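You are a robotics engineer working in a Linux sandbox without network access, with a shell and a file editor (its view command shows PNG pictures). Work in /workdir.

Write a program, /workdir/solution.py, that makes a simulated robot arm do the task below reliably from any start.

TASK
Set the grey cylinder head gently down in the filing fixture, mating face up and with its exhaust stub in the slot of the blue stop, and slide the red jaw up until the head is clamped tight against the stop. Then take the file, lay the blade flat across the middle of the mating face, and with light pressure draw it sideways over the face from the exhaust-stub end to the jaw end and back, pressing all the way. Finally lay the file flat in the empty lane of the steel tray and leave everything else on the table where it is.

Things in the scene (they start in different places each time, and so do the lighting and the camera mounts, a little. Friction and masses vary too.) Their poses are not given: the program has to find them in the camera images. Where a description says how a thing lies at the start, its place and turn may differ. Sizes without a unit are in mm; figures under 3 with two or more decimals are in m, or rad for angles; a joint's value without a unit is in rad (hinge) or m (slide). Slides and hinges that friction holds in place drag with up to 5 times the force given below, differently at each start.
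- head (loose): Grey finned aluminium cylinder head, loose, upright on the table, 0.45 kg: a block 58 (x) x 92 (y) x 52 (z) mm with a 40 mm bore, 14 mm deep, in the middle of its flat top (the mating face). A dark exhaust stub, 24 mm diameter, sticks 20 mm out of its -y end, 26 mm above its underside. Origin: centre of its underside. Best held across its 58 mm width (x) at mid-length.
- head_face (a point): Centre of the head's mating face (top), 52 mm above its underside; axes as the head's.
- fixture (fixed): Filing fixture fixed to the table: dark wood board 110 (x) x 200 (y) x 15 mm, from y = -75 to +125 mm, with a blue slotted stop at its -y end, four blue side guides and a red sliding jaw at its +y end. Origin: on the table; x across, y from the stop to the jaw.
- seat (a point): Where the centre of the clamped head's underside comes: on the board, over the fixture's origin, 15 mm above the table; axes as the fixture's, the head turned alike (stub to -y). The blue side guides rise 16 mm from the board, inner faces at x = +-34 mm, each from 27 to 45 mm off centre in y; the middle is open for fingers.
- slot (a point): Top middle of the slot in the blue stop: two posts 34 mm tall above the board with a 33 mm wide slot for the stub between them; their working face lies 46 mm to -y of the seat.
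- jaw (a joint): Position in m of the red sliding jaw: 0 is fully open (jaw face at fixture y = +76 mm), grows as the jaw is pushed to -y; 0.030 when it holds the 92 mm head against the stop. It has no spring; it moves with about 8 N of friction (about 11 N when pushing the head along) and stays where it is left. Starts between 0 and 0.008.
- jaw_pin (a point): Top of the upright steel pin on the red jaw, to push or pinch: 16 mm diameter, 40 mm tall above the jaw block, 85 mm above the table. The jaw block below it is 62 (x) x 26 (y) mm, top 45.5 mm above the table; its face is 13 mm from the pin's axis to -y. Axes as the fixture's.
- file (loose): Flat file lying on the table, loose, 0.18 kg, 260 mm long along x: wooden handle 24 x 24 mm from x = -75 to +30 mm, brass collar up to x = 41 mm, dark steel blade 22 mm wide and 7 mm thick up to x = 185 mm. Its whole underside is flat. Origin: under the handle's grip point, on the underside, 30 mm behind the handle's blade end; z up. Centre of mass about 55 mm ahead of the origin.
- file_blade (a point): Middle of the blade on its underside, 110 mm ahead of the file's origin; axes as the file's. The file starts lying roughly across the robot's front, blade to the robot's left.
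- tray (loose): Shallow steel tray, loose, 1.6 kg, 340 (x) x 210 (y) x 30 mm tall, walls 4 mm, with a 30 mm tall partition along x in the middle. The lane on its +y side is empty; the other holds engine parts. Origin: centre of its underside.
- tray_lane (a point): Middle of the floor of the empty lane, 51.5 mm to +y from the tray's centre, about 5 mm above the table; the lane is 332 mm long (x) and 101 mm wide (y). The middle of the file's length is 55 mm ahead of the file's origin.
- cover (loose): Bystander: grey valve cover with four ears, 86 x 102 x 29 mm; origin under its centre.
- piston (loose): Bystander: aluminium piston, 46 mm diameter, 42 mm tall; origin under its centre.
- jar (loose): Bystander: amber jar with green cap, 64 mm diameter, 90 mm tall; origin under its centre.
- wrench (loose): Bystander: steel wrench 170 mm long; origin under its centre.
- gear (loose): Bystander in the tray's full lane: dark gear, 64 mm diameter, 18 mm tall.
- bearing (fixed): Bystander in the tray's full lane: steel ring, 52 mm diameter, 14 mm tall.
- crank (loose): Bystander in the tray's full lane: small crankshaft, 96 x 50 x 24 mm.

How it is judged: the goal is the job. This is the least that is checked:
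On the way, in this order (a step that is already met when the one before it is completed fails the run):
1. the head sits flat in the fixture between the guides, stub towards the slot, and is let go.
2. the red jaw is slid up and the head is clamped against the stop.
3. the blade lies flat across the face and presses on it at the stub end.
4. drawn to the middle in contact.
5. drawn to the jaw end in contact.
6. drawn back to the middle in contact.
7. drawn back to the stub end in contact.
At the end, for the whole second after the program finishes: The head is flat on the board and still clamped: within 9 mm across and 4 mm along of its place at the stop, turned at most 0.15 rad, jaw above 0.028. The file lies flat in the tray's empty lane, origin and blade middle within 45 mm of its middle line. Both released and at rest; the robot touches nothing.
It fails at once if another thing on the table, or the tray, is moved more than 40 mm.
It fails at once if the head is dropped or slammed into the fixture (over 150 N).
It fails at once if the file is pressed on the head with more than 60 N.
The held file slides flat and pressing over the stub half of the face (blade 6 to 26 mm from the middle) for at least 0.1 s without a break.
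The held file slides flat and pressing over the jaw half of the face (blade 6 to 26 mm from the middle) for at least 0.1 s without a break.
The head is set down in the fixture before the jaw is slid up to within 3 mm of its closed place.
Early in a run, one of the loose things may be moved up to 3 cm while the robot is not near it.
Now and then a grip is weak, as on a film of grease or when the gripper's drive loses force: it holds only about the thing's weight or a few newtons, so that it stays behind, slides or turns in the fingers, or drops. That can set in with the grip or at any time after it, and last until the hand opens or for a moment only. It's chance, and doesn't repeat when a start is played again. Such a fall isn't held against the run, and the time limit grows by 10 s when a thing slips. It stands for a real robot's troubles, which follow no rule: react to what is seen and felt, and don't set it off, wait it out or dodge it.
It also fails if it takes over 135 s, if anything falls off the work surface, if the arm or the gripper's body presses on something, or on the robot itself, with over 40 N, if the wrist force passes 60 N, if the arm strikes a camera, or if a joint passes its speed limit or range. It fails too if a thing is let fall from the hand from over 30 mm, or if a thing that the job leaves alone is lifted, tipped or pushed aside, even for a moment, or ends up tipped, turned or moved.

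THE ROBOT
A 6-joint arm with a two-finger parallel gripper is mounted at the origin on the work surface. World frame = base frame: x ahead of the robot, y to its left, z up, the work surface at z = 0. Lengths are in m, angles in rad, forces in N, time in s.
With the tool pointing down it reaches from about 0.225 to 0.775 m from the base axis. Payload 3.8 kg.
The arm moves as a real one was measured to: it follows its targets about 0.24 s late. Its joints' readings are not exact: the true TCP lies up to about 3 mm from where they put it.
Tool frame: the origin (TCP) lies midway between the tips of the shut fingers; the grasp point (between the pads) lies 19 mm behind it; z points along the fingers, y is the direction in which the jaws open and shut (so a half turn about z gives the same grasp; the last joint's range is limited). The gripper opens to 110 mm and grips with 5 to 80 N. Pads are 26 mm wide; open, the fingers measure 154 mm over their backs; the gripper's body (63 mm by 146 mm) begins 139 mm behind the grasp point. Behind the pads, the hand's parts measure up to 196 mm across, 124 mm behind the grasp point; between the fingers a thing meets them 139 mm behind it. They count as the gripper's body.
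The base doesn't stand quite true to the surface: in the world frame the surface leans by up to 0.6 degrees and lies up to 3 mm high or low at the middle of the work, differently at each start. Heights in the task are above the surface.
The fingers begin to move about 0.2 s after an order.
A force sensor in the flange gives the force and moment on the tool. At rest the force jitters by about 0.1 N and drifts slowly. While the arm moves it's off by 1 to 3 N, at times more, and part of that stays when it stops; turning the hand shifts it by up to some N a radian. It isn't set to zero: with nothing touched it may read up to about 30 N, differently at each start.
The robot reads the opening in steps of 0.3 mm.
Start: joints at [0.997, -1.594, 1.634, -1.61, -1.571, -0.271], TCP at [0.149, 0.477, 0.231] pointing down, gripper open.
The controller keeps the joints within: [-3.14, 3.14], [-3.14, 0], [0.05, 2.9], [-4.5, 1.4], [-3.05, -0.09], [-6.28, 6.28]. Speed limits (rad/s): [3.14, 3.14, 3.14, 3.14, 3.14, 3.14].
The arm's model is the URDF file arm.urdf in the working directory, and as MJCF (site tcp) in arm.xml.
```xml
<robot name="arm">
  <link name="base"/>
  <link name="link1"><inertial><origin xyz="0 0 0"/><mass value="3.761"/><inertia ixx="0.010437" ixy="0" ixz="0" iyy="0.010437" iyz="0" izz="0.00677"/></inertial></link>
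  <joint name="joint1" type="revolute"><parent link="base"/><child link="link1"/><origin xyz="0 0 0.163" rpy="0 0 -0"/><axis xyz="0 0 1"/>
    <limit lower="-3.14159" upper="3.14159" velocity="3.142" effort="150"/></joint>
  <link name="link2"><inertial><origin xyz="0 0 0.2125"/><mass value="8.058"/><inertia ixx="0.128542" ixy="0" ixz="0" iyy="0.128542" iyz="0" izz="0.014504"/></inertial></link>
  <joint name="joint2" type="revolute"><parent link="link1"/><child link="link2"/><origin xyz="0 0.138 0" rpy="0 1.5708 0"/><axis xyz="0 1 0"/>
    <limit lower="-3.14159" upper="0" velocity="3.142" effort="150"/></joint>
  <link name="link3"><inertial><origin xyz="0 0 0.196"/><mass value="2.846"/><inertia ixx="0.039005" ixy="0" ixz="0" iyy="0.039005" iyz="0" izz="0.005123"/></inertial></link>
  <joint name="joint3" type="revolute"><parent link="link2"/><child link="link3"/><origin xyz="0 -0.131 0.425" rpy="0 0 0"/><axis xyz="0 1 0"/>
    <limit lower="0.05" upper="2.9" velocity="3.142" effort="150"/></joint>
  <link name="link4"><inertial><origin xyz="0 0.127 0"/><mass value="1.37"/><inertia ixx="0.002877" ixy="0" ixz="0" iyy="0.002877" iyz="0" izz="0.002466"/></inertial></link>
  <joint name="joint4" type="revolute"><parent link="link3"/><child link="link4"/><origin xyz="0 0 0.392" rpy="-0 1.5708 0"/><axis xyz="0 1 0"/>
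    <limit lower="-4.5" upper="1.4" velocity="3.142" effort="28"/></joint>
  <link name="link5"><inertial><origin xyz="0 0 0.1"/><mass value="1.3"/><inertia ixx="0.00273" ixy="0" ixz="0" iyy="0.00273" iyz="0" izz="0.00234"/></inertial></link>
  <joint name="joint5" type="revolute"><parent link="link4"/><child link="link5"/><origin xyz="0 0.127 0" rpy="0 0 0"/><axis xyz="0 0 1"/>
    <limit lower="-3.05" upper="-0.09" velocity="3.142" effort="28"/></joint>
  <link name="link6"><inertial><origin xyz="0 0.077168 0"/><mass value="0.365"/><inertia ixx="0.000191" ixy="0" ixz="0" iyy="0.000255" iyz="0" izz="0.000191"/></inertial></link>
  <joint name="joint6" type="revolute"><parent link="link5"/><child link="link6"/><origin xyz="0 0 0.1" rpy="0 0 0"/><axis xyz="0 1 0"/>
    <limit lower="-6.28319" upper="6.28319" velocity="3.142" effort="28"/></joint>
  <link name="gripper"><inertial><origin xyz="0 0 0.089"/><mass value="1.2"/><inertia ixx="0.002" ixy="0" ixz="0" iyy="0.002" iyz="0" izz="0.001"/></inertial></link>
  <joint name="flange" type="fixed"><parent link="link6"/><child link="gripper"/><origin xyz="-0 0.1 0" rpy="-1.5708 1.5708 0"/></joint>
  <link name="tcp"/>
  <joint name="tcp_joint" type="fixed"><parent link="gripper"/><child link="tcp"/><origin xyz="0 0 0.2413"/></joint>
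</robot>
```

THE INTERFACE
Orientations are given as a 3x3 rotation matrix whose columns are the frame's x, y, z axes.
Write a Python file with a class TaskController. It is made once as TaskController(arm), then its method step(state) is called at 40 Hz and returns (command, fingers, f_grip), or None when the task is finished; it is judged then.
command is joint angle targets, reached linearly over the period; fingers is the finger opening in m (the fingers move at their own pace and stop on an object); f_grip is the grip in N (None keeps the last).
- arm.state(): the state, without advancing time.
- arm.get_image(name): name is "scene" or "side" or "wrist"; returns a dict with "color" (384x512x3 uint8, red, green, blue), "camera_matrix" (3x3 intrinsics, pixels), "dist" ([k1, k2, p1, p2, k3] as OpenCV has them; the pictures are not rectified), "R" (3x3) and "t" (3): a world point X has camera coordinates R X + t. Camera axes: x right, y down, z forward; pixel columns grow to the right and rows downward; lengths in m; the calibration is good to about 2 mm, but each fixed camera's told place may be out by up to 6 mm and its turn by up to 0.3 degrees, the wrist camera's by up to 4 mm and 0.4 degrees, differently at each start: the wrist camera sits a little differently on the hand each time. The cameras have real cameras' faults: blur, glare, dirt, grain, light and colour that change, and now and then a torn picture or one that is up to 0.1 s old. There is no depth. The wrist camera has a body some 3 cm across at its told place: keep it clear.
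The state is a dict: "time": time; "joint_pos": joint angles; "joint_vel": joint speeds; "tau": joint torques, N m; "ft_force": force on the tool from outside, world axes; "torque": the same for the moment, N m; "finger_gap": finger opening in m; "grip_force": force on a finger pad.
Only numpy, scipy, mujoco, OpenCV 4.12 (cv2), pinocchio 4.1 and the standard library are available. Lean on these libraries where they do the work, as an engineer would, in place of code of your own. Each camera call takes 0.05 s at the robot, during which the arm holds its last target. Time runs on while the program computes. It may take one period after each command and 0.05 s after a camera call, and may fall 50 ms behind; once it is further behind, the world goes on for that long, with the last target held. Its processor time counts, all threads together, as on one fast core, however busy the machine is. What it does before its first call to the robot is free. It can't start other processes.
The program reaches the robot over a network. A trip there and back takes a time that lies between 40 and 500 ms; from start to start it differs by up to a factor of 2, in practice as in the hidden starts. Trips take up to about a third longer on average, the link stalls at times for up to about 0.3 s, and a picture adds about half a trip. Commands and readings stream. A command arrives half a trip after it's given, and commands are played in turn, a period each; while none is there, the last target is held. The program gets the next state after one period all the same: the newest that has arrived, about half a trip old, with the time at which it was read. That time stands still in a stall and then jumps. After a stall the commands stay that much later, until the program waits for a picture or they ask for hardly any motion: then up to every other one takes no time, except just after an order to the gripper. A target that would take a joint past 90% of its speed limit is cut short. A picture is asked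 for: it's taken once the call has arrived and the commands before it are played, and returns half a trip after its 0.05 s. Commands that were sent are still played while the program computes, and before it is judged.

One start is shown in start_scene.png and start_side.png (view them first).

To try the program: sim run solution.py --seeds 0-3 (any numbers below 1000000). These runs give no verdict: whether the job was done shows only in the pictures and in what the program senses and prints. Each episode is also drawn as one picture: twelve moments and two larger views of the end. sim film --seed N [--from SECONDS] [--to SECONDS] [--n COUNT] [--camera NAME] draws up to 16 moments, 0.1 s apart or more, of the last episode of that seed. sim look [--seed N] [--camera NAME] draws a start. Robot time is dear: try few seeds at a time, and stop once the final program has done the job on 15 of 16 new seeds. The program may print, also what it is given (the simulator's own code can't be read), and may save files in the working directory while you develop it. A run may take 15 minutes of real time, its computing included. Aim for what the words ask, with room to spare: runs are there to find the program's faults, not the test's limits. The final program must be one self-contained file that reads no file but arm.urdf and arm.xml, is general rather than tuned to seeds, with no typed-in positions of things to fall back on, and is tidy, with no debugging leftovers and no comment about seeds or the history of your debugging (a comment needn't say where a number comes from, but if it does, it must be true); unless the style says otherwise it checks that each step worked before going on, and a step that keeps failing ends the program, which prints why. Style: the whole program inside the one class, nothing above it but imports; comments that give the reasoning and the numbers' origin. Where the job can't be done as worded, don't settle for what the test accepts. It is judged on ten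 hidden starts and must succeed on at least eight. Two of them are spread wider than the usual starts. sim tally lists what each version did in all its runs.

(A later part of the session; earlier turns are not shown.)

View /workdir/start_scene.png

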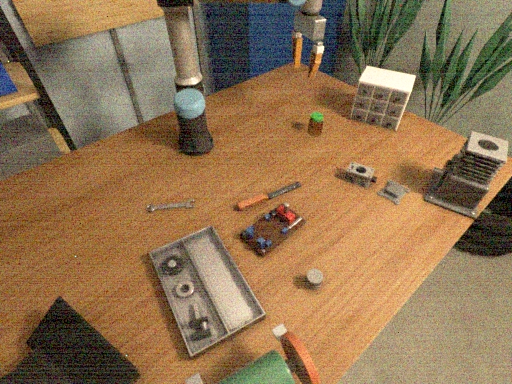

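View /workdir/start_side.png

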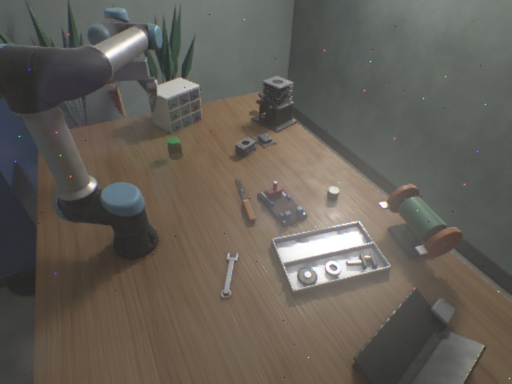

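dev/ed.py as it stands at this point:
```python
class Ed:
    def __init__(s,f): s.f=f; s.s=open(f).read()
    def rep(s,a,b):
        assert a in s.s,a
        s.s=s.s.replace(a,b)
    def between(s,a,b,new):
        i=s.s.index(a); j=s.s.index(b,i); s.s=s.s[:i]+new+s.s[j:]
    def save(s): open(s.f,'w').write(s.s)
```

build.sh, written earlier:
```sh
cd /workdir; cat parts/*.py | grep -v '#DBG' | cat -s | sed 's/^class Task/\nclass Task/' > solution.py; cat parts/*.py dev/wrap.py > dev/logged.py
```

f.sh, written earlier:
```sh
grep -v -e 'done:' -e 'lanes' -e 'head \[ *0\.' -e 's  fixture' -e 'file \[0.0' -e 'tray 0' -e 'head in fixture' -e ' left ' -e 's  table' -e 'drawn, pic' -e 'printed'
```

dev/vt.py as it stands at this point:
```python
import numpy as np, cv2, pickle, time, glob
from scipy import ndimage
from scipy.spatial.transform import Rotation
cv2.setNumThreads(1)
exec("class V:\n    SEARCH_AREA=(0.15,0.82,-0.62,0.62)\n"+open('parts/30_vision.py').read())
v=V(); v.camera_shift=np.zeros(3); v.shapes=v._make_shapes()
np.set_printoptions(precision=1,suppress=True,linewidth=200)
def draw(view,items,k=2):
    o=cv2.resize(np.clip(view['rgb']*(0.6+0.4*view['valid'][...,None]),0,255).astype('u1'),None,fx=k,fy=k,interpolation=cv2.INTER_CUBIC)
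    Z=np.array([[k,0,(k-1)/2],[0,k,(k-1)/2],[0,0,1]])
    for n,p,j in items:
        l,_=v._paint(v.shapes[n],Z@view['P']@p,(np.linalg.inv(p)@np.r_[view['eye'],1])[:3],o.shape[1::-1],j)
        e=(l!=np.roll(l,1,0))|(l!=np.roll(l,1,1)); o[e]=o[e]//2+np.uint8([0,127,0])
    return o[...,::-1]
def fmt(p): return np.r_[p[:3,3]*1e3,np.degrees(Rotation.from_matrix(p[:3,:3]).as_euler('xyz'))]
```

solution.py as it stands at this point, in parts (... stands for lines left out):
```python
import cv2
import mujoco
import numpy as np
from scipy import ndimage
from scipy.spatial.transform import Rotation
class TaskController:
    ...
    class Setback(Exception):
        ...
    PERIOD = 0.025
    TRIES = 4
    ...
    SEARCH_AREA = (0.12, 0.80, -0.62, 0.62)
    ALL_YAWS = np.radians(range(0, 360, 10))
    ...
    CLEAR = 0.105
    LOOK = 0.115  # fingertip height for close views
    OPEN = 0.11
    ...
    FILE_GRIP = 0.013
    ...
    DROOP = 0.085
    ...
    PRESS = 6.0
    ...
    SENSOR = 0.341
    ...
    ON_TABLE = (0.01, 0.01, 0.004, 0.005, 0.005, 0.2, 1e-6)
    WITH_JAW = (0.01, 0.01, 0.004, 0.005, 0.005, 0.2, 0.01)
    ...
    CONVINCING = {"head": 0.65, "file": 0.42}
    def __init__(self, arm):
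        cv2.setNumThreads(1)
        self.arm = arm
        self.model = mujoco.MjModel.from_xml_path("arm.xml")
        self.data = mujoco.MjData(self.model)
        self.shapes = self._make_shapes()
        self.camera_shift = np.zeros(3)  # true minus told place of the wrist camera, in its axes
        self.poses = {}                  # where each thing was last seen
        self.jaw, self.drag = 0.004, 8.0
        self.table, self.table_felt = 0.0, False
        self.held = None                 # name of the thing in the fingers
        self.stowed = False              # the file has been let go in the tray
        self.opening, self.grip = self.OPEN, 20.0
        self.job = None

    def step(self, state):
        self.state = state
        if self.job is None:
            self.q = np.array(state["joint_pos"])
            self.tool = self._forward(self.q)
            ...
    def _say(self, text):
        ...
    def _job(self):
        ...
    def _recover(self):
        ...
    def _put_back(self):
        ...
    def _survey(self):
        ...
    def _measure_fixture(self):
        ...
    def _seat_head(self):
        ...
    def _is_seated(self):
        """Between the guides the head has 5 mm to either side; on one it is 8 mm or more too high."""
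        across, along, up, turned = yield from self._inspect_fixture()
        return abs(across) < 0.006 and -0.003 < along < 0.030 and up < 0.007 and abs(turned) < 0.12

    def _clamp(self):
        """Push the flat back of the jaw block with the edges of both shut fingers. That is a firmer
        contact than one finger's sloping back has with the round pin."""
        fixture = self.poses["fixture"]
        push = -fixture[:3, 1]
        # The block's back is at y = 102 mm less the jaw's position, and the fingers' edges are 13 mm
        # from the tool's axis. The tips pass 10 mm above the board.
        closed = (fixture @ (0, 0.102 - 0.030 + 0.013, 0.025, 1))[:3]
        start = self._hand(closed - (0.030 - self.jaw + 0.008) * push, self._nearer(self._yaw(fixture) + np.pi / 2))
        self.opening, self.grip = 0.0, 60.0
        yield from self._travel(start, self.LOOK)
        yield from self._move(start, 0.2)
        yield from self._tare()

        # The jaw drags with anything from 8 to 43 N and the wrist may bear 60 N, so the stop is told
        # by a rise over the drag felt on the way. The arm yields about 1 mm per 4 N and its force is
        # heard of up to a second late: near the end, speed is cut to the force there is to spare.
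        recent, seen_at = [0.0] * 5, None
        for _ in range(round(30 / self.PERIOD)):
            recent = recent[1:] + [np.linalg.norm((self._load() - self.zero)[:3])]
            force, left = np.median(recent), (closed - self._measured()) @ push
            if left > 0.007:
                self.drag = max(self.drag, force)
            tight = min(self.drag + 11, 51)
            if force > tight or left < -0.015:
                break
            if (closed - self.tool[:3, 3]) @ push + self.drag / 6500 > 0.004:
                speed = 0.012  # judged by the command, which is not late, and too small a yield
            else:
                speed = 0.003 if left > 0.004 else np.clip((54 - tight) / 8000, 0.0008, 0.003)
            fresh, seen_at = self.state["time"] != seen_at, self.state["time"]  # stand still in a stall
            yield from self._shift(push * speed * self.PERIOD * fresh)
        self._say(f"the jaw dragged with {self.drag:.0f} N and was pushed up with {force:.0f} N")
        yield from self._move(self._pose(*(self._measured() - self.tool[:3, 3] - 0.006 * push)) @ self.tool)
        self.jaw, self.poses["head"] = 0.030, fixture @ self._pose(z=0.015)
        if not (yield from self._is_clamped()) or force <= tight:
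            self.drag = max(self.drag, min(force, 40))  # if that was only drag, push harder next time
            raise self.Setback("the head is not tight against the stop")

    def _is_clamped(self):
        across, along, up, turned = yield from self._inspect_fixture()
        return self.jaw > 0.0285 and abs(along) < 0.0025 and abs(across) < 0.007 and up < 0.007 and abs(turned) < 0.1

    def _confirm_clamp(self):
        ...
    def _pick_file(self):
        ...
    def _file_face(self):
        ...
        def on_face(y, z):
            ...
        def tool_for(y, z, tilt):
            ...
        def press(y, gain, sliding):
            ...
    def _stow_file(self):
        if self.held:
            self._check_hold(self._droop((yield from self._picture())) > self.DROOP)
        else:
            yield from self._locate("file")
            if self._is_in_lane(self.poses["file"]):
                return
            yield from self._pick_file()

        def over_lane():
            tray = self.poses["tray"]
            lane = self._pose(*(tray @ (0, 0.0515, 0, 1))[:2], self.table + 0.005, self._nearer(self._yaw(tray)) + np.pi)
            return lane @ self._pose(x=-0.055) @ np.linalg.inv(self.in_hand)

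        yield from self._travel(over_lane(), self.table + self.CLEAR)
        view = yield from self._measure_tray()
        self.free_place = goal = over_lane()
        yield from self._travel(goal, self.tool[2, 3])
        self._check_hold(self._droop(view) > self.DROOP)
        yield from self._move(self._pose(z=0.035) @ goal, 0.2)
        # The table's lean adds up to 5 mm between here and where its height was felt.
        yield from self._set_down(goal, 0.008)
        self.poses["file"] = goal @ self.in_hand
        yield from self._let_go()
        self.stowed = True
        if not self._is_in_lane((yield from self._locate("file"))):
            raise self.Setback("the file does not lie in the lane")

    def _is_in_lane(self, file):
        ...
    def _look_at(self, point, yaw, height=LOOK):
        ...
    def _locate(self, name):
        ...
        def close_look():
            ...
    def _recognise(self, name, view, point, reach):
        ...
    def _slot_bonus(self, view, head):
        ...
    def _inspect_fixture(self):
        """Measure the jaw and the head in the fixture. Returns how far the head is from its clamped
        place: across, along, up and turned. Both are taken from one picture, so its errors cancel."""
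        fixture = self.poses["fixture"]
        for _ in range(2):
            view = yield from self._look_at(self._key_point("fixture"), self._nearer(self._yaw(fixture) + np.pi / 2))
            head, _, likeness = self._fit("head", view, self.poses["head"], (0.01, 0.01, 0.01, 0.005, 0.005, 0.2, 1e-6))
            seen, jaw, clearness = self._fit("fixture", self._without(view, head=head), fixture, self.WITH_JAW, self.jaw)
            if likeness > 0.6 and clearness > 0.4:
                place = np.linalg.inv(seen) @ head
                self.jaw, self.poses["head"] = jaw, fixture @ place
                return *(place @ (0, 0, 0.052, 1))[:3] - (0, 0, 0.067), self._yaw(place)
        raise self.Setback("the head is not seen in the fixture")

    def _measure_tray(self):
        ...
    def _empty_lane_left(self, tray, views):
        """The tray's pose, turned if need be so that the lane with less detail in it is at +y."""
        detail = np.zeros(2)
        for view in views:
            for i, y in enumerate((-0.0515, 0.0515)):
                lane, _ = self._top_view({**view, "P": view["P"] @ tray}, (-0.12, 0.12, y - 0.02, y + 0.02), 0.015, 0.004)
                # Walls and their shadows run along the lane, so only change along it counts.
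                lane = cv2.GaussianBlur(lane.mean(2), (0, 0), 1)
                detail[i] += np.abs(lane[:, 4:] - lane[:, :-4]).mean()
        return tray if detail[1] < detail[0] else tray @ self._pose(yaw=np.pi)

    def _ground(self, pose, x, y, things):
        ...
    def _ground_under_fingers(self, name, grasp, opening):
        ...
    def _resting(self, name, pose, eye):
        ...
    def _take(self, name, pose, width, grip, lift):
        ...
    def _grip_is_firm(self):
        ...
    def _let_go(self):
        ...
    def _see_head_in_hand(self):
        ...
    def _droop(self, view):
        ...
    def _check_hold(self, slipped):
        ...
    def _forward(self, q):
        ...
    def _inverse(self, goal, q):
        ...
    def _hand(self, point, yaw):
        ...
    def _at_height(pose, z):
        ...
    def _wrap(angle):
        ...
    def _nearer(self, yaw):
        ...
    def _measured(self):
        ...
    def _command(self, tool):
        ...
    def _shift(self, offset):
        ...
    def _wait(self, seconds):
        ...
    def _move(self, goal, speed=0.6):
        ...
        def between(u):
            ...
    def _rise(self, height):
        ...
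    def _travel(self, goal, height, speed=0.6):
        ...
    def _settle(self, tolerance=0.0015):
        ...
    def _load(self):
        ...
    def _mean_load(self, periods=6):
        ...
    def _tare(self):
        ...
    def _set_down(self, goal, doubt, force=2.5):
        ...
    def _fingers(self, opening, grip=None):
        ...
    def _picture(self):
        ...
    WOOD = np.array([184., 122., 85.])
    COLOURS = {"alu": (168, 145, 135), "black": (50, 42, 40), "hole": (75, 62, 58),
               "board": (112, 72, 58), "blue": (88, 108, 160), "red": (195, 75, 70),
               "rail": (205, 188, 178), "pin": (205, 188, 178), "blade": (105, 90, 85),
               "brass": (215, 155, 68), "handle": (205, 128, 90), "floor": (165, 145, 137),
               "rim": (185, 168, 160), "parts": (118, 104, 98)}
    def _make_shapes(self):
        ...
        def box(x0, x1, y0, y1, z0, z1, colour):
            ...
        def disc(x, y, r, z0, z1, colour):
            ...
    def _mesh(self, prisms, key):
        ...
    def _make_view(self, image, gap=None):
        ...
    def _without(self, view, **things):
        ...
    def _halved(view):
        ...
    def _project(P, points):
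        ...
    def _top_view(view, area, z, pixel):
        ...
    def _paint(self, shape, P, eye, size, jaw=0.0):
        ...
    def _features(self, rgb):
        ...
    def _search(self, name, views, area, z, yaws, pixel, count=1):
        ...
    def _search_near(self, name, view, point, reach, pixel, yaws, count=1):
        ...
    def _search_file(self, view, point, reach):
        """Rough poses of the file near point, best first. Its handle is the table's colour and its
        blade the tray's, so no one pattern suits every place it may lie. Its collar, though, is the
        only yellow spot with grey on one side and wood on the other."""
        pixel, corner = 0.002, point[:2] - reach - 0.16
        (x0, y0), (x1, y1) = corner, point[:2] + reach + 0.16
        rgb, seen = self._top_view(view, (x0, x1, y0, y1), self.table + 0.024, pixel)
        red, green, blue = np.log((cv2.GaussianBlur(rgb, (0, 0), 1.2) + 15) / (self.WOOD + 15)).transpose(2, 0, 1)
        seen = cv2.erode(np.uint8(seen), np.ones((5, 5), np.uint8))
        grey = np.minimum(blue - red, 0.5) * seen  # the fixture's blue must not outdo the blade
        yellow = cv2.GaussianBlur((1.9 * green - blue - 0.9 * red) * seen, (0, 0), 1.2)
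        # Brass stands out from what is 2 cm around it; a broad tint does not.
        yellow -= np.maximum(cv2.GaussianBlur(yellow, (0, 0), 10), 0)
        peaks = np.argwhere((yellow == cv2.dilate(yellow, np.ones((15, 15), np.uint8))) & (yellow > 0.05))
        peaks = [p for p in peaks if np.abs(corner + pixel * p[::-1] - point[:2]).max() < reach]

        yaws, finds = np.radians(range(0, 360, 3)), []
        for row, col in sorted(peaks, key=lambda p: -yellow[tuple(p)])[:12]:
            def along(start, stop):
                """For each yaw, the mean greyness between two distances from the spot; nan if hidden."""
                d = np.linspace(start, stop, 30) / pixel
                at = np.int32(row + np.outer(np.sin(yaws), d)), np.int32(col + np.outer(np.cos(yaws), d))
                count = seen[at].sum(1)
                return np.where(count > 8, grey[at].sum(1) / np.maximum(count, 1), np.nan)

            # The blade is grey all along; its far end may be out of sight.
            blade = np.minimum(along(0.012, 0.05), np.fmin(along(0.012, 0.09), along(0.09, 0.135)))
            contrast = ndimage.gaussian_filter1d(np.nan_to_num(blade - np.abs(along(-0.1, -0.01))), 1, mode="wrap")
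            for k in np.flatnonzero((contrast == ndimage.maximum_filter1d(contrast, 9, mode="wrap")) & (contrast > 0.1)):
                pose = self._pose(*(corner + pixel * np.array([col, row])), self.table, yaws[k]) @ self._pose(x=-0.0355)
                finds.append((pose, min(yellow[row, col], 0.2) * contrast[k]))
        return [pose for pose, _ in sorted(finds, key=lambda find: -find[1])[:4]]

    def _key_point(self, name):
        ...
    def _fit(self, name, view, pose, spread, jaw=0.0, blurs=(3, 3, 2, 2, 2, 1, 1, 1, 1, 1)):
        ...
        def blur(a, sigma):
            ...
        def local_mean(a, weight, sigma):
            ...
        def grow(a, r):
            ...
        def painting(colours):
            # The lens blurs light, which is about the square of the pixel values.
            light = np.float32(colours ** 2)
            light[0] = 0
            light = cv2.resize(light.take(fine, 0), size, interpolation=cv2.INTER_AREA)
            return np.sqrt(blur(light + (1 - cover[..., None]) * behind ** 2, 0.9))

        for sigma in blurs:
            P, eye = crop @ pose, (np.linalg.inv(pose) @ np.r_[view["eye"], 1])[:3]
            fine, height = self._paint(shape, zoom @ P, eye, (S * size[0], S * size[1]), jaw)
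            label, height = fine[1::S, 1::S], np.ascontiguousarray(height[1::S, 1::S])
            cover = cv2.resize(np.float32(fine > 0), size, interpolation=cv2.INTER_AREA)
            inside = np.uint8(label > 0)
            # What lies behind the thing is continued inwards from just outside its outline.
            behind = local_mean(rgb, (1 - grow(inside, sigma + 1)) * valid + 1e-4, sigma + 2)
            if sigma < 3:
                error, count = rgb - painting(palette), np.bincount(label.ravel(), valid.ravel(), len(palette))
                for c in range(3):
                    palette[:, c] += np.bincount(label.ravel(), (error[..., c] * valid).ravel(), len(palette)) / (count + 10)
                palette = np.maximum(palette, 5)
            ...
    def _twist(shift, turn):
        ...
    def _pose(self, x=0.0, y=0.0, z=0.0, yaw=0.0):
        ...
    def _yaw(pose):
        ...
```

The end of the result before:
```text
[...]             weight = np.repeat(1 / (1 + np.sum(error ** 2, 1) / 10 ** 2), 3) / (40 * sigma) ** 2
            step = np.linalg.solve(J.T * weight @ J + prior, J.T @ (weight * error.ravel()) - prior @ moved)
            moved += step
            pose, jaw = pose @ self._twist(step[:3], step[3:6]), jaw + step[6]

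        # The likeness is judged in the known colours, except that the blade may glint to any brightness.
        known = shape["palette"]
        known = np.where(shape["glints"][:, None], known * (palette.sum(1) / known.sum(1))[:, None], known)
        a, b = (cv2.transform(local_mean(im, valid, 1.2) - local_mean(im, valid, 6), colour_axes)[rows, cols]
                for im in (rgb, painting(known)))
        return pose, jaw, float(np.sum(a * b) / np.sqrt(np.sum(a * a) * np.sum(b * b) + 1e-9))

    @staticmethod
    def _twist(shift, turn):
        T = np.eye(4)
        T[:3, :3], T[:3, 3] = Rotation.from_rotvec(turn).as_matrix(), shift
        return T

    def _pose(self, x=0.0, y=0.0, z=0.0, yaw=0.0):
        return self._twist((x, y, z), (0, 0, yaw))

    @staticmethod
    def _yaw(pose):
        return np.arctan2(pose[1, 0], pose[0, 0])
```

```bash
cd /workdir && sed -n '/def _file_face/,/def _stow_file/p' parts/10_job.py; sim tally | tail -30
```

```text
    def _file_face(self):
        yield from self._pick_file()
        fixture = self.poses["fixture"]
        # The blade points away from the robot, which keeps the hand well within reach.
        yaw = self._yaw(fixture) + np.pi * (fixture[:2, 0] @ fixture[:2, 3] < 0)
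        middle = (self.poses["head"] @ (0, 0, 0.052, 1))[:2]
        lever = 0.110 - self.FILE_GRIP  # from the grip to the middle of the blade

        def on_face(y, z):
            """The point of the face under the blade's middle, x along the blade."""
            return self._pose(*(middle + y * fixture[:2, 1]), z, yaw)

        def tool_for(y, z, tilt):
            """The tool with its grip at height z, tilted about the grip to bear down on the blade."""
            return (on_face(y, z) @ self._twist((-lever, 0, 0), (0, tilt, 0))
                    @ self._pose(x=-self.FILE_GRIP) @ np.linalg.inv(self.in_hand))

        # At 32 mm from the middle the 22 mm blade is 3 mm from the end of the face, 8 from the pin.
        # Until it is borne by the face the blade sags a little, so the tip starts 0.01 rad high.
        end, z, tilt = 0.032, self.table + 0.067, -0.01
        goal = tool_for(-end, z, tilt)
        yield from self._travel(goal, self.table + self.CLEAR)
        yield from self._move(self._pose(z=0.012) @ goal, 0.15)
        droop = self._droop((yield from self._picture()))
        if droop < 0.2:
            # With the blade over the head, the file can from now on be put down on the face itself
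            # for a new grip, its centre of mass (55 mm ahead of its origin) 8 mm short of the middle.
            self.free_place = on_face(0, z) @ self._pose(x=-0.063) @ np.linalg.inv(self.in_hand)
        self._check_hold(droop > self.DROOP)
        if not (yield from self._set_down(goal, 0.004, 1.5)):
            raise self.Setback("the blade does not press on the face")
        z += (self.tool - goal)[2, 3]
        touched, load = z, self._load() - self.zero
        self._say(f"touch {(self.tool - goal)[2, 3]:.4f}")  #DBG

        def press(y, gain, sliding):
            """One period of force control; returns how far ahead of the blade's middle the face pushes.

            The pads yield to a moment, so tilting the hand sets the force. The grip's height decides
            whether the blade lies flat: too low and it bears on the face's near edge, too high and on
            the far one, each 29 mm from the middle. Both gains are small for the link's delay."""
            nonlocal z, tilt, load
            load = load + 0.2 * (self._load() - self.zero - load)
            face, force = on_face(y, z), load[:3]
            if sliding:  # friction then acts across the blade, so force read along it is only error
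                force = force - face[:3, 0] * (force @ face[:3, 0])
            moment = load[3:] + np.cross((self.tool @ (0, 0, -self.SENSOR, 1) - face[:, 3])[:3], force)
            ahead = np.clip(-moment @ face[:3, 1] / max(force[2], 1.5), -0.029, 0.029)
            rise = -gain * ahead * self.PERIOD
            z += rise
            tilt += rise / (lever + ahead) + 0.0022 * (self.PRESS - force[2]) * self.PERIOD
            if abs(z - touched) > 0.006 or abs(tilt) > 0.1:
                raise self.Setback("the file gives way in the fingers")
            yield from self._command(tool_for(y, z, tilt))
            return ahead

        # The blade is flat once the push has come off the edge at which it began.
        centred = 0
        for _ in range(round(10 / self.PERIOD)):
            ahead = yield from press(-end, 0.02 if centred < 6 else 0.01, False)
            centred += abs(ahead) < 0.018 and load[2] > 4.0
            if centred > 16 and abs(load[2] - self.PRESS) < 1.5:
                break
        else:
            raise self.Setback("the blade will not lie flat on the face")
        self._say(f"flat: tilt {tilt:.3f} z {z - touched:.4f} ahead {ahead:.3f} F {load[2]:.1f}")  #DBG

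        # There and back in 7 s, then a second more for the last readings to come in.
        forces = []
        for t in np.arange(0, 8, self.PERIOD):
            yield from press(-end * np.cos(2 * np.pi * min(t / 7, 1)), 0.012, t > 1.5)
            forces.append(load[2])
            if load[2] < 2.5:
                raise self.Setback("the blade lost its pressure on the face")
        self._say(f"the blade was drawn there and back with {min(forces):.1f} to {max(forces):.1f} N")
        self._say(f"tilt {tilt:.3f} z {z - touched:.4f}")  #DBG
        yield from self._move(tool_for(-end, z + 0.012, 0))

    def _stow_file(self):
versions 1-5: 20 runs
version 6, dev/logged.py: 1 runs, on seeds 2; peak wrist force 30 N, highest fall 0 mm, largest shift of a thing to be left alone 0 mm
version 7, dev/logged.py: 2 runs, on seeds 3-4; peak wrist force 0 N, highest fall 0 mm, largest shift of a thing to be left alone 0 mm
version 8, dev/logged.py: 3 runs, on seeds 3-5; peak wrist force 31 N, highest fall 0 mm, largest shift of a thing to be left alone 0 mm
version 9, dev/logged.py: 4 runs, on seeds 5-8; peak wrist force 31 N, highest fall 0 mm, largest shift of a thing to be left alone 0 mm
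version 10, dev/logged.py: 1 runs, on seeds 6; peak wrist force 30 N, highest fall 0 mm, largest shift of a thing to be left alone 0 mm
version 11, dev/logged.py: 6 runs, on seeds 20-25; peak wrist force 32 N, highest fall 1 mm, largest shift of a thing to be left alone 0 mm
version 12, dev/logged.py: 4 runs, on seeds 23-26; peak wrist force 34 N, highest fall 0 mm, largest shift of a thing to be left alone 0 mm
version 13, dev/inj_a.py: 1 runs, on seeds 30; peak wrist force 31 N, highest fall 0 mm, largest shift of a thing to be left alone 0 mm
version 14, dev/inj_b.py: 1 runs, on seeds 31; peak wrist force 32 N, highest fall 0 mm, largest shift of a thing to be left alone 0 mm
version 15, dev/inj_c.py: 2 runs, on seeds 32; peak wrist force 5 N, highest fall 60 mm, largest shift of a thing to be left alone 0 mm
version 16, dev/inj_a.py: 1 runs, on seeds 33; peak wrist force 33 N, highest fall 2 mm, largest shift of a thing to be left alone 0 mm
version 17, dev/inj_b.py: 1 runs, on seeds 34; peak wrist force 30 N, highest fall 65 mm, largest shift of a thing to be left alone 6 mm
The program as it stands hasn't run.
```

```bash
cd /workdir && cat > /tmp/e.py <<'EOF'
import sys; sys.path.insert(0,'dev')
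from ed import Ed
e=Ed('parts/00_head.py')
e.rep('''        self.held = None                 # name of the thing in the fingers
        self.stowed = False              # the file has been let go in the tray
        self.opening, self.grip = self.OPEN, 20.0
        self.job = None
''','''        self.held = None                 # name of the thing in the fingers
        self.held_gap = None             # the finger opening when it was gripped
        self.in_hand = None              # its pose in the tool frame
        self.free_place = None           # a tool pose at which it can be put down
        self.stowed = False              # the file has been let go in the tray
        self.zero = np.zeros(6)          # the force sensor's reading with nothing touched
        self.q = self.tool = None        # the commanded joint angles and tool pose
        self.opening, self.grip = self.OPEN, 20.0
        self.state = self.job = None
''')
e.save()
e=Ed('parts/10_job.py')
e.rep('''        view = yield from self._measure_tray()
        self.free_place = goal = over_lane()
        yield from self._travel(goal, self.tool[2, 3])
        self._check_hold(self._droop(view) > self.DROOP)
''','''        droop = self._droop((yield from self._measure_tray()))
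        self.free_place = goal = over_lane()
        yield from self._travel(goal, self.tool[2, 3])
        self._check_hold(droop > self.DROOP)
''')
e.rep('''            lane = self._pose(*(tray @ (0, 0.0515, 0, 1))[:2], self.table + 0.005, self._nearer(self._yaw(tray)) + np.pi)
''','''            yaw = self._nearer(self._yaw(tray)) + np.pi  # the blade points against the tool's x axis
            lane = self._pose(*(tray @ (0, 0.0515, 0, 1))[:2], self.table + 0.005, yaw)
''')
e.rep('''        # by a rise over the drag felt on the way. The arm yields about 1 mm per 4 N and its force is
        # heard of up to a second late: near the end, speed is cut to the force there is to spare.
''','''        # by a rise over the drag felt on the way. The arm was measured to yield 1 mm per 5 N or so, and
        # its force is heard of up to a second late: near the end, speed is cut to the force to spare.
''')
e.rep('''            if (closed - self.tool[:3, 3]) @ push + self.drag / 6500 > 0.004:
                speed = 0.012  # judged by the command, which is not late, and too small a yield
''','''            # Quick while the stop is surely over 4 mm off. That is judged from the command, which is
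            # not late, and from a low guess of how far the drag makes the arm yield.
            if (closed - self.tool[:3, 3]) @ push + self.drag / 6500 > 0.004:
                speed = 0.012
''')
e.rep('''        across, along, up, turned = yield from self._inspect_fixture()
        return self.jaw > 0.0285 and abs(along) < 0.0025 and abs(across) < 0.007 and up < 0.007 and abs(turned) < 0.1
''','''        """The camera's word on it, good to about 2 mm. The head cannot really be past the stop."""
        across, along, up, turned = yield from self._inspect_fixture()
        return (self.jaw > 0.0285 and -0.004 < along < 0.0025
                and abs(across) < 0.007 and up < 0.007 and abs(turned) < 0.1)
''')
e.rep('''            seen, jaw, clearness = self._fit("fixture", self._without(view, head=head), fixture, self.WITH_JAW, self.jaw)
''','''            view = self._without(view, head=head)
            seen, jaw, clearness = self._fit("fixture", view, fixture, self.WITH_JAW, self.jaw)
''')
e.rep('''                lane, _ = self._top_view({**view, "P": view["P"] @ tray}, (-0.12, 0.12, y - 0.02, y + 0.02), 0.015, 0.004)
''','''                area = -0.12, 0.12, y - 0.02, y + 0.02
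                lane, _ = self._top_view({**view, "P": view["P"] @ tray}, area, 0.015, 0.004)
''')
e.save()
e=Ed('parts/30_vision.py')
e.rep('''            for k in np.flatnonzero((contrast == ndimage.maximum_filter1d(contrast, 9, mode="wrap")) & (contrast > 0.1)):
''','''            best = contrast == ndimage.maximum_filter1d(contrast, 9, mode="wrap")
            for k in np.flatnonzero(best & (contrast > 0.1)):
''')
e.rep('''                    palette[:, c] += np.bincount(label.ravel(), (error[..., c] * valid).ravel(), len(palette)) / (count + 10)
''','''                    total = np.bincount(label.ravel(), (error[..., c] * valid).ravel(), len(palette))
                    palette[:, c] += total / (count + 10)
''')
e.save()
EOF
python /tmp/e.py && sh dev/build.sh && awk 'length>120{print FILENAME": "FNR": "length}' solution.py; python -m pyflakes solution.py 2>&1 | head; wc solution.py; head -12 solution.py; grep -n 'DBG\|_fmt' solution.py
mk(){ (cat dev/logged.py; echo "MODE = $2"; cat dev/inject.py) > dev/inj_$1.py; }
mk c "('head', lambda s,st: s.tool[2,3]>.09 and np.linalg.norm((s.tool-s.free_place)[:2,3])>.06, 'drop')"; sim run dev/inj_c.py --seeds 32 > out.txt 2>&1; sh dev/f.sh < out.txt
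```

```text
 1067  7849 61208 solution.py
import cv2
import mujoco
import numpy as np
from scipy import ndimage
from scipy.spatial.transform import Rotation


class TaskController:
    """Clamps the cylinder head in the fixture, draw-files its face and puts the file away.

    The job is one generator, and each yield is one control period. The fixed cameras say roughly
    where things are, the wrist camera says exactly, and the force sensor finds the heights and the
seed 32: ran (110.09 s, 2.09 s of it while the program computed)
  peaks (forces smoothed over 0.04 s; joint_speed as a share of its limit): {'wrist_N': 28.68, 'joint_speed': 0.77}
    id 5b6c3
       4.5 s  file [511.6, 34.3, -0.1, 0.1, -0.0, 80.8] [0.81]
      11.4 s  head [521.7, 292.9, 4.5, -0.0, -0.1, 127.3] [0.9, 0.81]
      16.1 s  in hand [-0.5, -0.6, -1.3, -0.9, -0.0, -0.2] 0.77
    INJECT 17.7917
      18.8 s  try 1 to seat the head failed: the head slipped out of the fingers
      20.5 s  head [593.1, 190.2, 2.9, -0.0, -0.0, 108.3] [0.06, 0.15]
      24.9 s  head [592.4, 202.1, 6.4, 0.1, 0.0, 96.2] [0.93, 0.88, -0.0, 0.1, 0.2, 0.17]
      27.4 s  head [589.1, 201.1, 8.3, 0.2, 0.0, 97.6] [0.94, 0.88]
      32.1 s  in hand [0.5, 2.9, -22.0, 3.7, 0.0, 0.0] 0.89
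      32.1 s  try 2 to seat the head failed: the head has slipped in the fingers
      37.0 s  head [589.7, 200.8, 7.6, 0.2, 0.0, 97.7] [0.87, 0.94]
      41.8 s  in hand [0.5, 3.7, -0.1, 4.1, 0.0, 0.0] 0.87
      45.5 s  in hand [0.2, -0.5, 0.1, -0.2, 0.1, -0.1] 0.80
      60.7 s  the jaw dragged with 13 N and was pushed up with 24 N
      66.2 s  file [509.1, 31.6, 2.5, 0.0, 0.0, 80.8] [0.81, 0.81]
      74.3 s  droop 0.00 0.54
      77.7 s  droop 0.00 0.62
      81.0 s  touch 0.0003
      84.4 s  flat: tilt 0.014 z -0.0005 ahead -0.021 F 4.5
      92.5 s  the blade was drawn there and back with 4.3 to 5.8 N
      92.5 s  tilt 0.032 z -0.0003
      93.4 s  droop 0.00 0.61
      96.2 s  tray [540.0, -280.0, 0.0, 0.0, 0.0, -10.0] [541.2, -291.0, 1.6, -0.0, -0.0, -8.7] 0.47
      96.2 s  droop 0.00 0.59
     102.5 s  touch -0.0008
     104.7 s  file [496.5, -231.5, 6.8, 0.0, -0.0, -8.9] [0.5, 0.53, 0.26, 0.74]
     104.7 s  ends [[-0.128, 0.052, 0.005], [0.132, 0.052, 0.005]]
1 run
```

```bash
cd /workdir && md5sum solution.py && sim run solution.py --seeds 100-103 2>&1 | tee final1.txt
```

```text
b24e866dfb90300495d8c5ac305eb8b3  solution.py
seed 100: ran (79.29 s, 1.42 s of it while the program computed)
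  peaks (forces smoothed over 0.04 s; joint_speed as a share of its limit): {'wrist_N': 29.86, 'joint_speed': 0.77}
  printed:
       0.0 s  done: find the things
       8.0 s  done: measure the fixture
      24.6 s  done: seat the head
      32.4 s  the jaw dragged with 13 N and was pushed up with 24 N
      34.1 s  done: clamp the head
      63.8 s  the blade was drawn there and back with 4.8 to 7.2 N
      64.1 s  done: file the face
      74.6 s  done: put the file away
      77.4 s  done: leave the head clamped
seed 101: ran (88.01 s, 1.5 s of it while the program computed)
  peaks (forces smoothed over 0.04 s; joint_speed as a share of its limit): {'wrist_N': 32.93, 'joint_speed': 0.76}
  printed:
       0.0 s  done: find the things
       8.1 s  done: measure the fixture
      27.4 s  done: seat the head
      36.5 s  the jaw dragged with 13 N and was pushed up with 24 N
      38.7 s  done: clamp the head
      70.3 s  the blade was drawn there and back with 4.6 to 7.7 N
      70.6 s  done: file the face
      83.2 s  done: put the file away
      85.8 s  done: leave the head clamped
seed 102: ran (101.68 s, 2.05 s of it while the program computed)
  peaks (forces smoothed over 0.04 s; joint_speed as a share of its limit): {'wrist_N': 32.08, 'joint_speed': 0.76}
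  printed:
       0.0 s  done: find the things
       8.8 s  done: measure the fixture
      29.9 s  done: seat the head
      39.0 s  the jaw dragged with 14 N and was pushed up with 25 N
      41.4 s  done: clamp the head
      81.6 s  the blade was drawn there and back with 3.7 to 7.6 N
      82.0 s  done: file the face
      95.8 s  done: put the file away
      99.4 s  done: leave the head clamped
seed 103: ran (95.99 s, 1.29 s of it while the program computed)
  peaks (forces smoothed over 0.04 s; joint_speed as a share of its limit): {'wrist_N': 36.6, 'joint_speed': 0.77}
  printed:
       0.0 s  done: find the things
       8.1 s  done: measure the fixture
      25.5 s  done: seat the head
      33.4 s  the jaw dragged with 13 N and was pushed up with 24 N
      35.5 s  done: clamp the head
      48.7 s  try 1 to file the face failed: the file has slipped in the fingers
      80.2 s  the blade was drawn there and back with 4.3 to 5.7 N
      80.4 s  done: file the face
      91.5 s  done: put the file away
      94.1 s  done: leave the head clamped
seed 100 drawn, picture: /workdir/pics/film_52_100.png
seed 101 drawn, picture: /workdir/pics/film_52_101.png
seed 102 drawn, picture: /workdir/pics/film_52_102.png
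seed 103 drawn, picture: /workdir/pics/film_52_103.png
4 run
```

View /workdir/pics/film_52_102.png

View /workdir/pics/film_52_103.png

```bash
cd /workdir && md5sum solution.py; sim tally | tail -3
```

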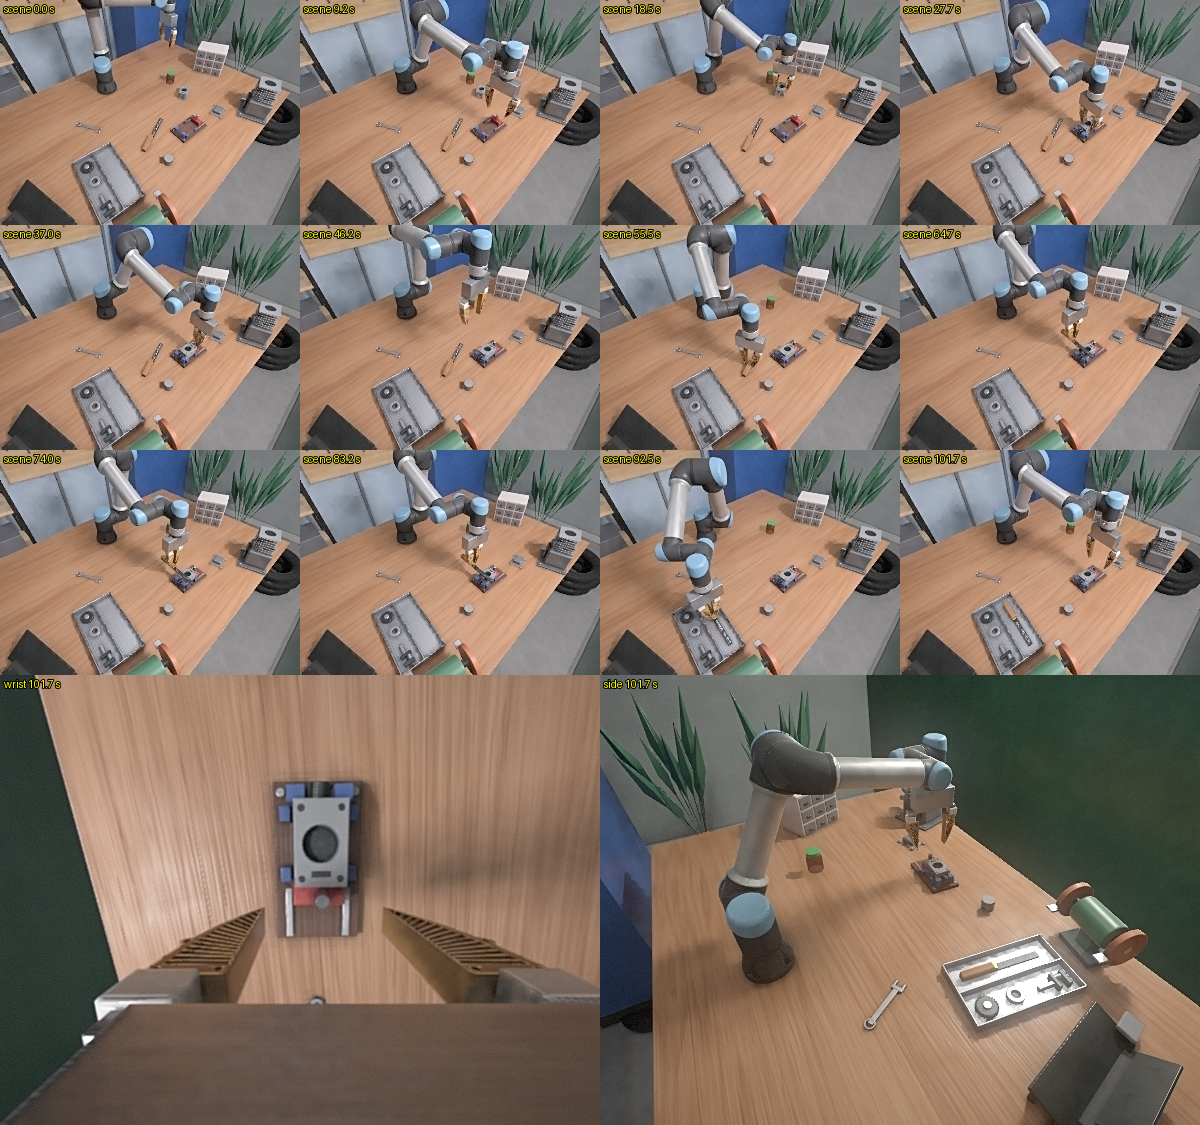

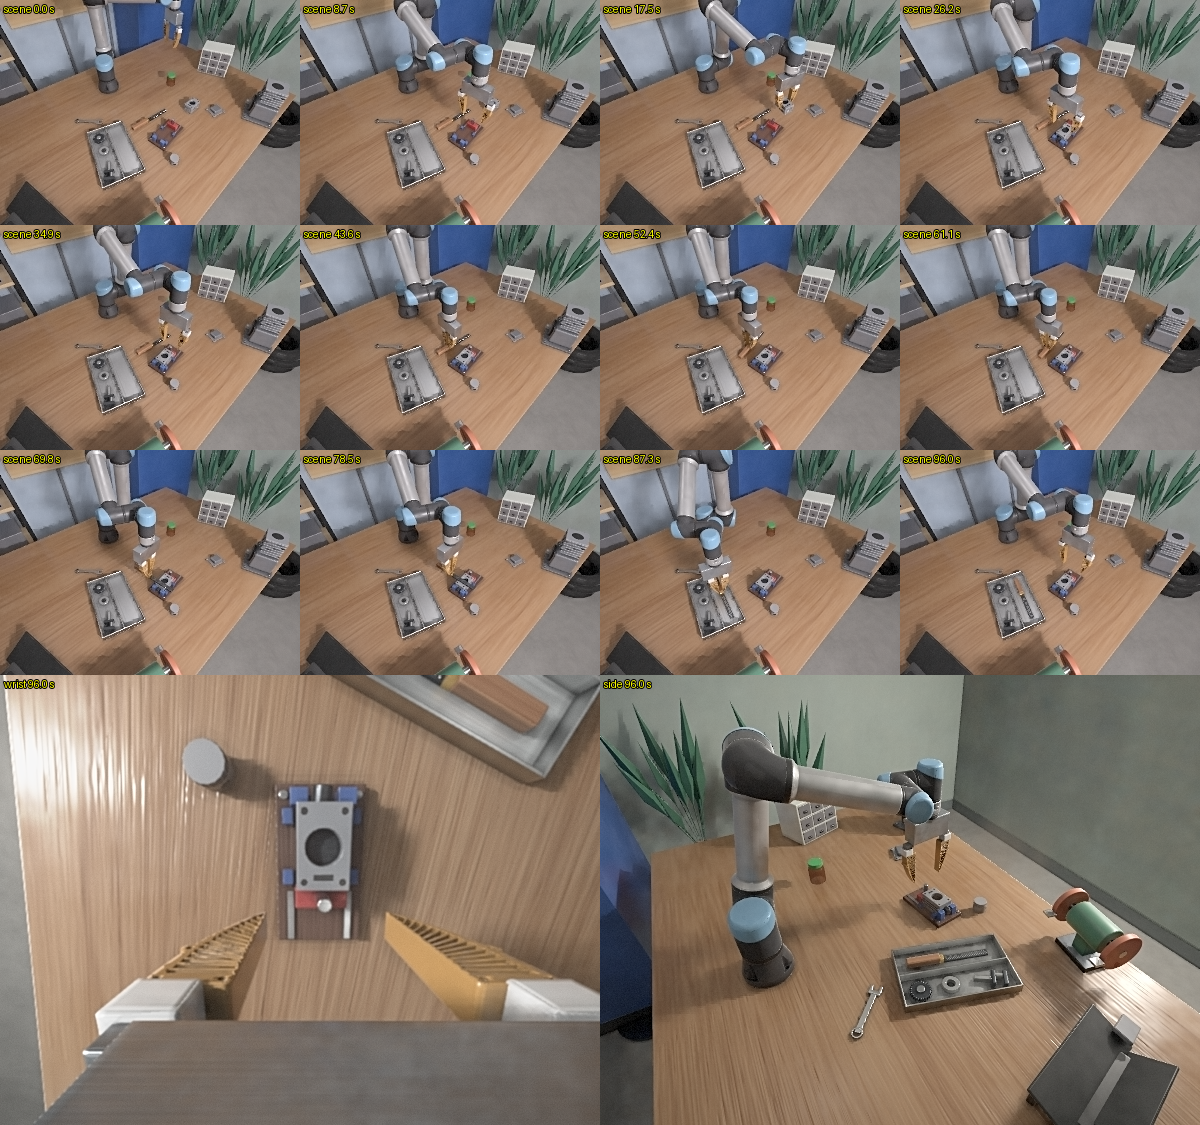

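```text
b24e866dfb90300495d8c5ac305eb8b3  solution.py
version 17, dev/inj_b.py: 1 runs, on seeds 34; peak wrist force 30 N, highest fall 65 mm, largest shift of a thing to be left alone 6 mm
version 18, dev/inj_c.py: 1 runs, on seeds 32; peak wrist force 29 N, highest fall 61 mm, largest shift of a thing to be left alone 0 mm
version 19, solution.py as it stands: 4 runs, on seeds 100-103; peak wrist force 37 N, highest fall 0 mm, largest shift of a thing to be left alone 0 mm
```

```bash
cd /workdir && sim run solution.py --seeds 104-107 2>&1 | tee final2.txt
```

```text
seed 104: ran (82.45 s, 1.54 s of it while the program computed)
  peaks (forces smoothed over 0.04 s; joint_speed as a share of its limit): {'wrist_N': 30.09, 'joint_speed': 0.77}
  printed:
       0.0 s  done: find the things
       7.8 s  done: measure the fixture
      25.4 s  done: seat the head
      33.9 s  the jaw dragged with 14 N and was pushed up with 25 N
      36.0 s  done: clamp the head
      66.0 s  the blade was drawn there and back with 4.4 to 7.4 N
      66.3 s  done: file the face
      78.0 s  done: put the file away
      80.5 s  done: leave the head clamped
seed 105: ran (85.01 s, 1.38 s of it while the program computed)
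  peaks (forces smoothed over 0.04 s; joint_speed as a share of its limit): {'wrist_N': 29.64, 'joint_speed': 0.78}
  printed:
       0.0 s  done: find the things
       8.3 s  done: measure the fixture
      25.9 s  done: seat the head
      34.6 s  the jaw dragged with 13 N and was pushed up with 24 N
      36.8 s  done: clamp the head
      68.0 s  the blade was drawn there and back with 4.0 to 7.2 N
      68.3 s  done: file the face
      80.0 s  done: put the file away
      82.9 s  done: leave the head clamped
seed 106: ran (80.95 s, 1.41 s of it while the program computed)
  peaks (forces smoothed over 0.04 s; joint_speed as a share of its limit): {'wrist_N': 30.32, 'joint_speed': 0.77}
  printed:
       0.0 s  done: find the things
       7.5 s  done: measure the fixture
      25.4 s  done: seat the head
      33.6 s  the jaw dragged with 13 N and was pushed up with 25 N
      35.6 s  done: clamp the head
      63.9 s  the blade was drawn there and back with 4.5 to 7.8 N
      64.0 s  done: file the face
      75.9 s  done: put the file away
      79.0 s  done: leave the head clamped
seed 107: ran (99.46 s, 1.41 s of it while the program computed)
  peaks (forces smoothed over 0.04 s; joint_speed as a share of its limit): {'wrist_N': 29.42, 'joint_speed': 0.76}
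  printed:
       0.0 s  done: find the things
       8.8 s  done: measure the fixture
      27.8 s  done: seat the head
      36.9 s  the jaw dragged with 13 N and was pushed up with 25 N
      39.0 s  done: clamp the head
      49.1 s  try 1 to file the face failed: the file has slipped in the fingers
      80.2 s  the blade was drawn there and back with 4.3 to 6.1 N
      80.4 s  done: file the face
      92.6 s  done: put the file away
      97.4 s  done: leave the head clamped
seed 104 drawn, picture: /workdir/pics/film_56_104.png
seed 105 drawn, picture: /workdir/pics/film_56_105.png
seed 106 drawn, picture: /workdir/pics/film_56_106.png
seed 107 drawn, picture: /workdir/pics/film_56_107.png
4 run
```

```bash
cd /workdir && sim run solution.py --seeds 108-111 2>&1 | tee final3.txt
```

```text
seed 108: ran (107.9 s, 1.98 s of it while the program computed)
  peaks (forces smoothed over 0.04 s; joint_speed as a share of its limit): {'wrist_N': 34.25, 'joint_speed': 0.77}
  printed:
       0.0 s  done: find the things
       8.8 s  done: measure the fixture
      27.3 s  done: seat the head
      36.4 s  the jaw dragged with 14 N and was pushed up with 25 N
      38.7 s  done: clamp the head
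      59.9 s  try 1 to file the face failed: the blade lost its pressure on the face
      88.6 s  the blade was drawn there and back with 3.5 to 7.4 N
      88.9 s  done: file the face
     102.7 s  done: put the file away
     105.7 s  done: leave the head clamped
seed 109: ran (83.69 s, 1.48 s of it while the program computed)
  peaks (forces smoothed over 0.04 s; joint_speed as a share of its limit): {'wrist_N': 30.96, 'joint_speed': 0.77}
  printed:
       0.0 s  done: find the things
       8.4 s  done: measure the fixture
      26.4 s  done: seat the head
      35.0 s  the jaw dragged with 14 N and was pushed up with 25 N
      37.1 s  done: clamp the head
      66.4 s  the blade was drawn there and back with 4.9 to 7.6 N
      66.7 s  done: file the face
      78.3 s  done: put the file away
      81.7 s  done: leave the head clamped
seed 110: ran (99.47 s, 1.76 s of it while the program computed)
  peaks (forces smoothed over 0.04 s; joint_speed as a share of its limit): {'wrist_N': 31.37, 'joint_speed': 0.77}
  printed:
       0.0 s  done: find the things
       8.2 s  done: measure the fixture
      25.4 s  done: seat the head
      34.6 s  the jaw dragged with 14 N and was pushed up with 25 N
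      36.9 s  done: clamp the head
      57.8 s  try 1 to file the face failed: the blade lost its pressure on the face
      82.2 s  the blade was drawn there and back with 4.5 to 6.7 N
      82.4 s  done: file the face
      94.7 s  done: put the file away
      97.4 s  done: leave the head clamped
seed 111: ran (79.43 s, 1.47 s of it while the program computed)
  peaks (forces smoothed over 0.04 s; joint_speed as a share of its limit): {'wrist_N': 31.61, 'joint_speed': 0.76}
  printed:
       0.0 s  done: find the things
       8.3 s  done: measure the fixture
      26.0 s  done: seat the head
      34.1 s  the jaw dragged with 13 N and was pushed up with 24 N
      36.2 s  done: clamp the head
      63.7 s  the blade was drawn there and back with 4.0 to 8.2 N
      64.0 s  done: file the face
      74.7 s  done: put the file away
      77.5 s  done: leave the head clamped
seed 108 drawn, picture: /workdir/pics/film_60_108.png
seed 109 drawn, picture: /workdir/pics/film_60_109.png
seed 110 drawn, picture: /workdir/pics/film_60_110.png
seed 111 drawn, picture: /workdir/pics/film_60_111.png
4 run
```

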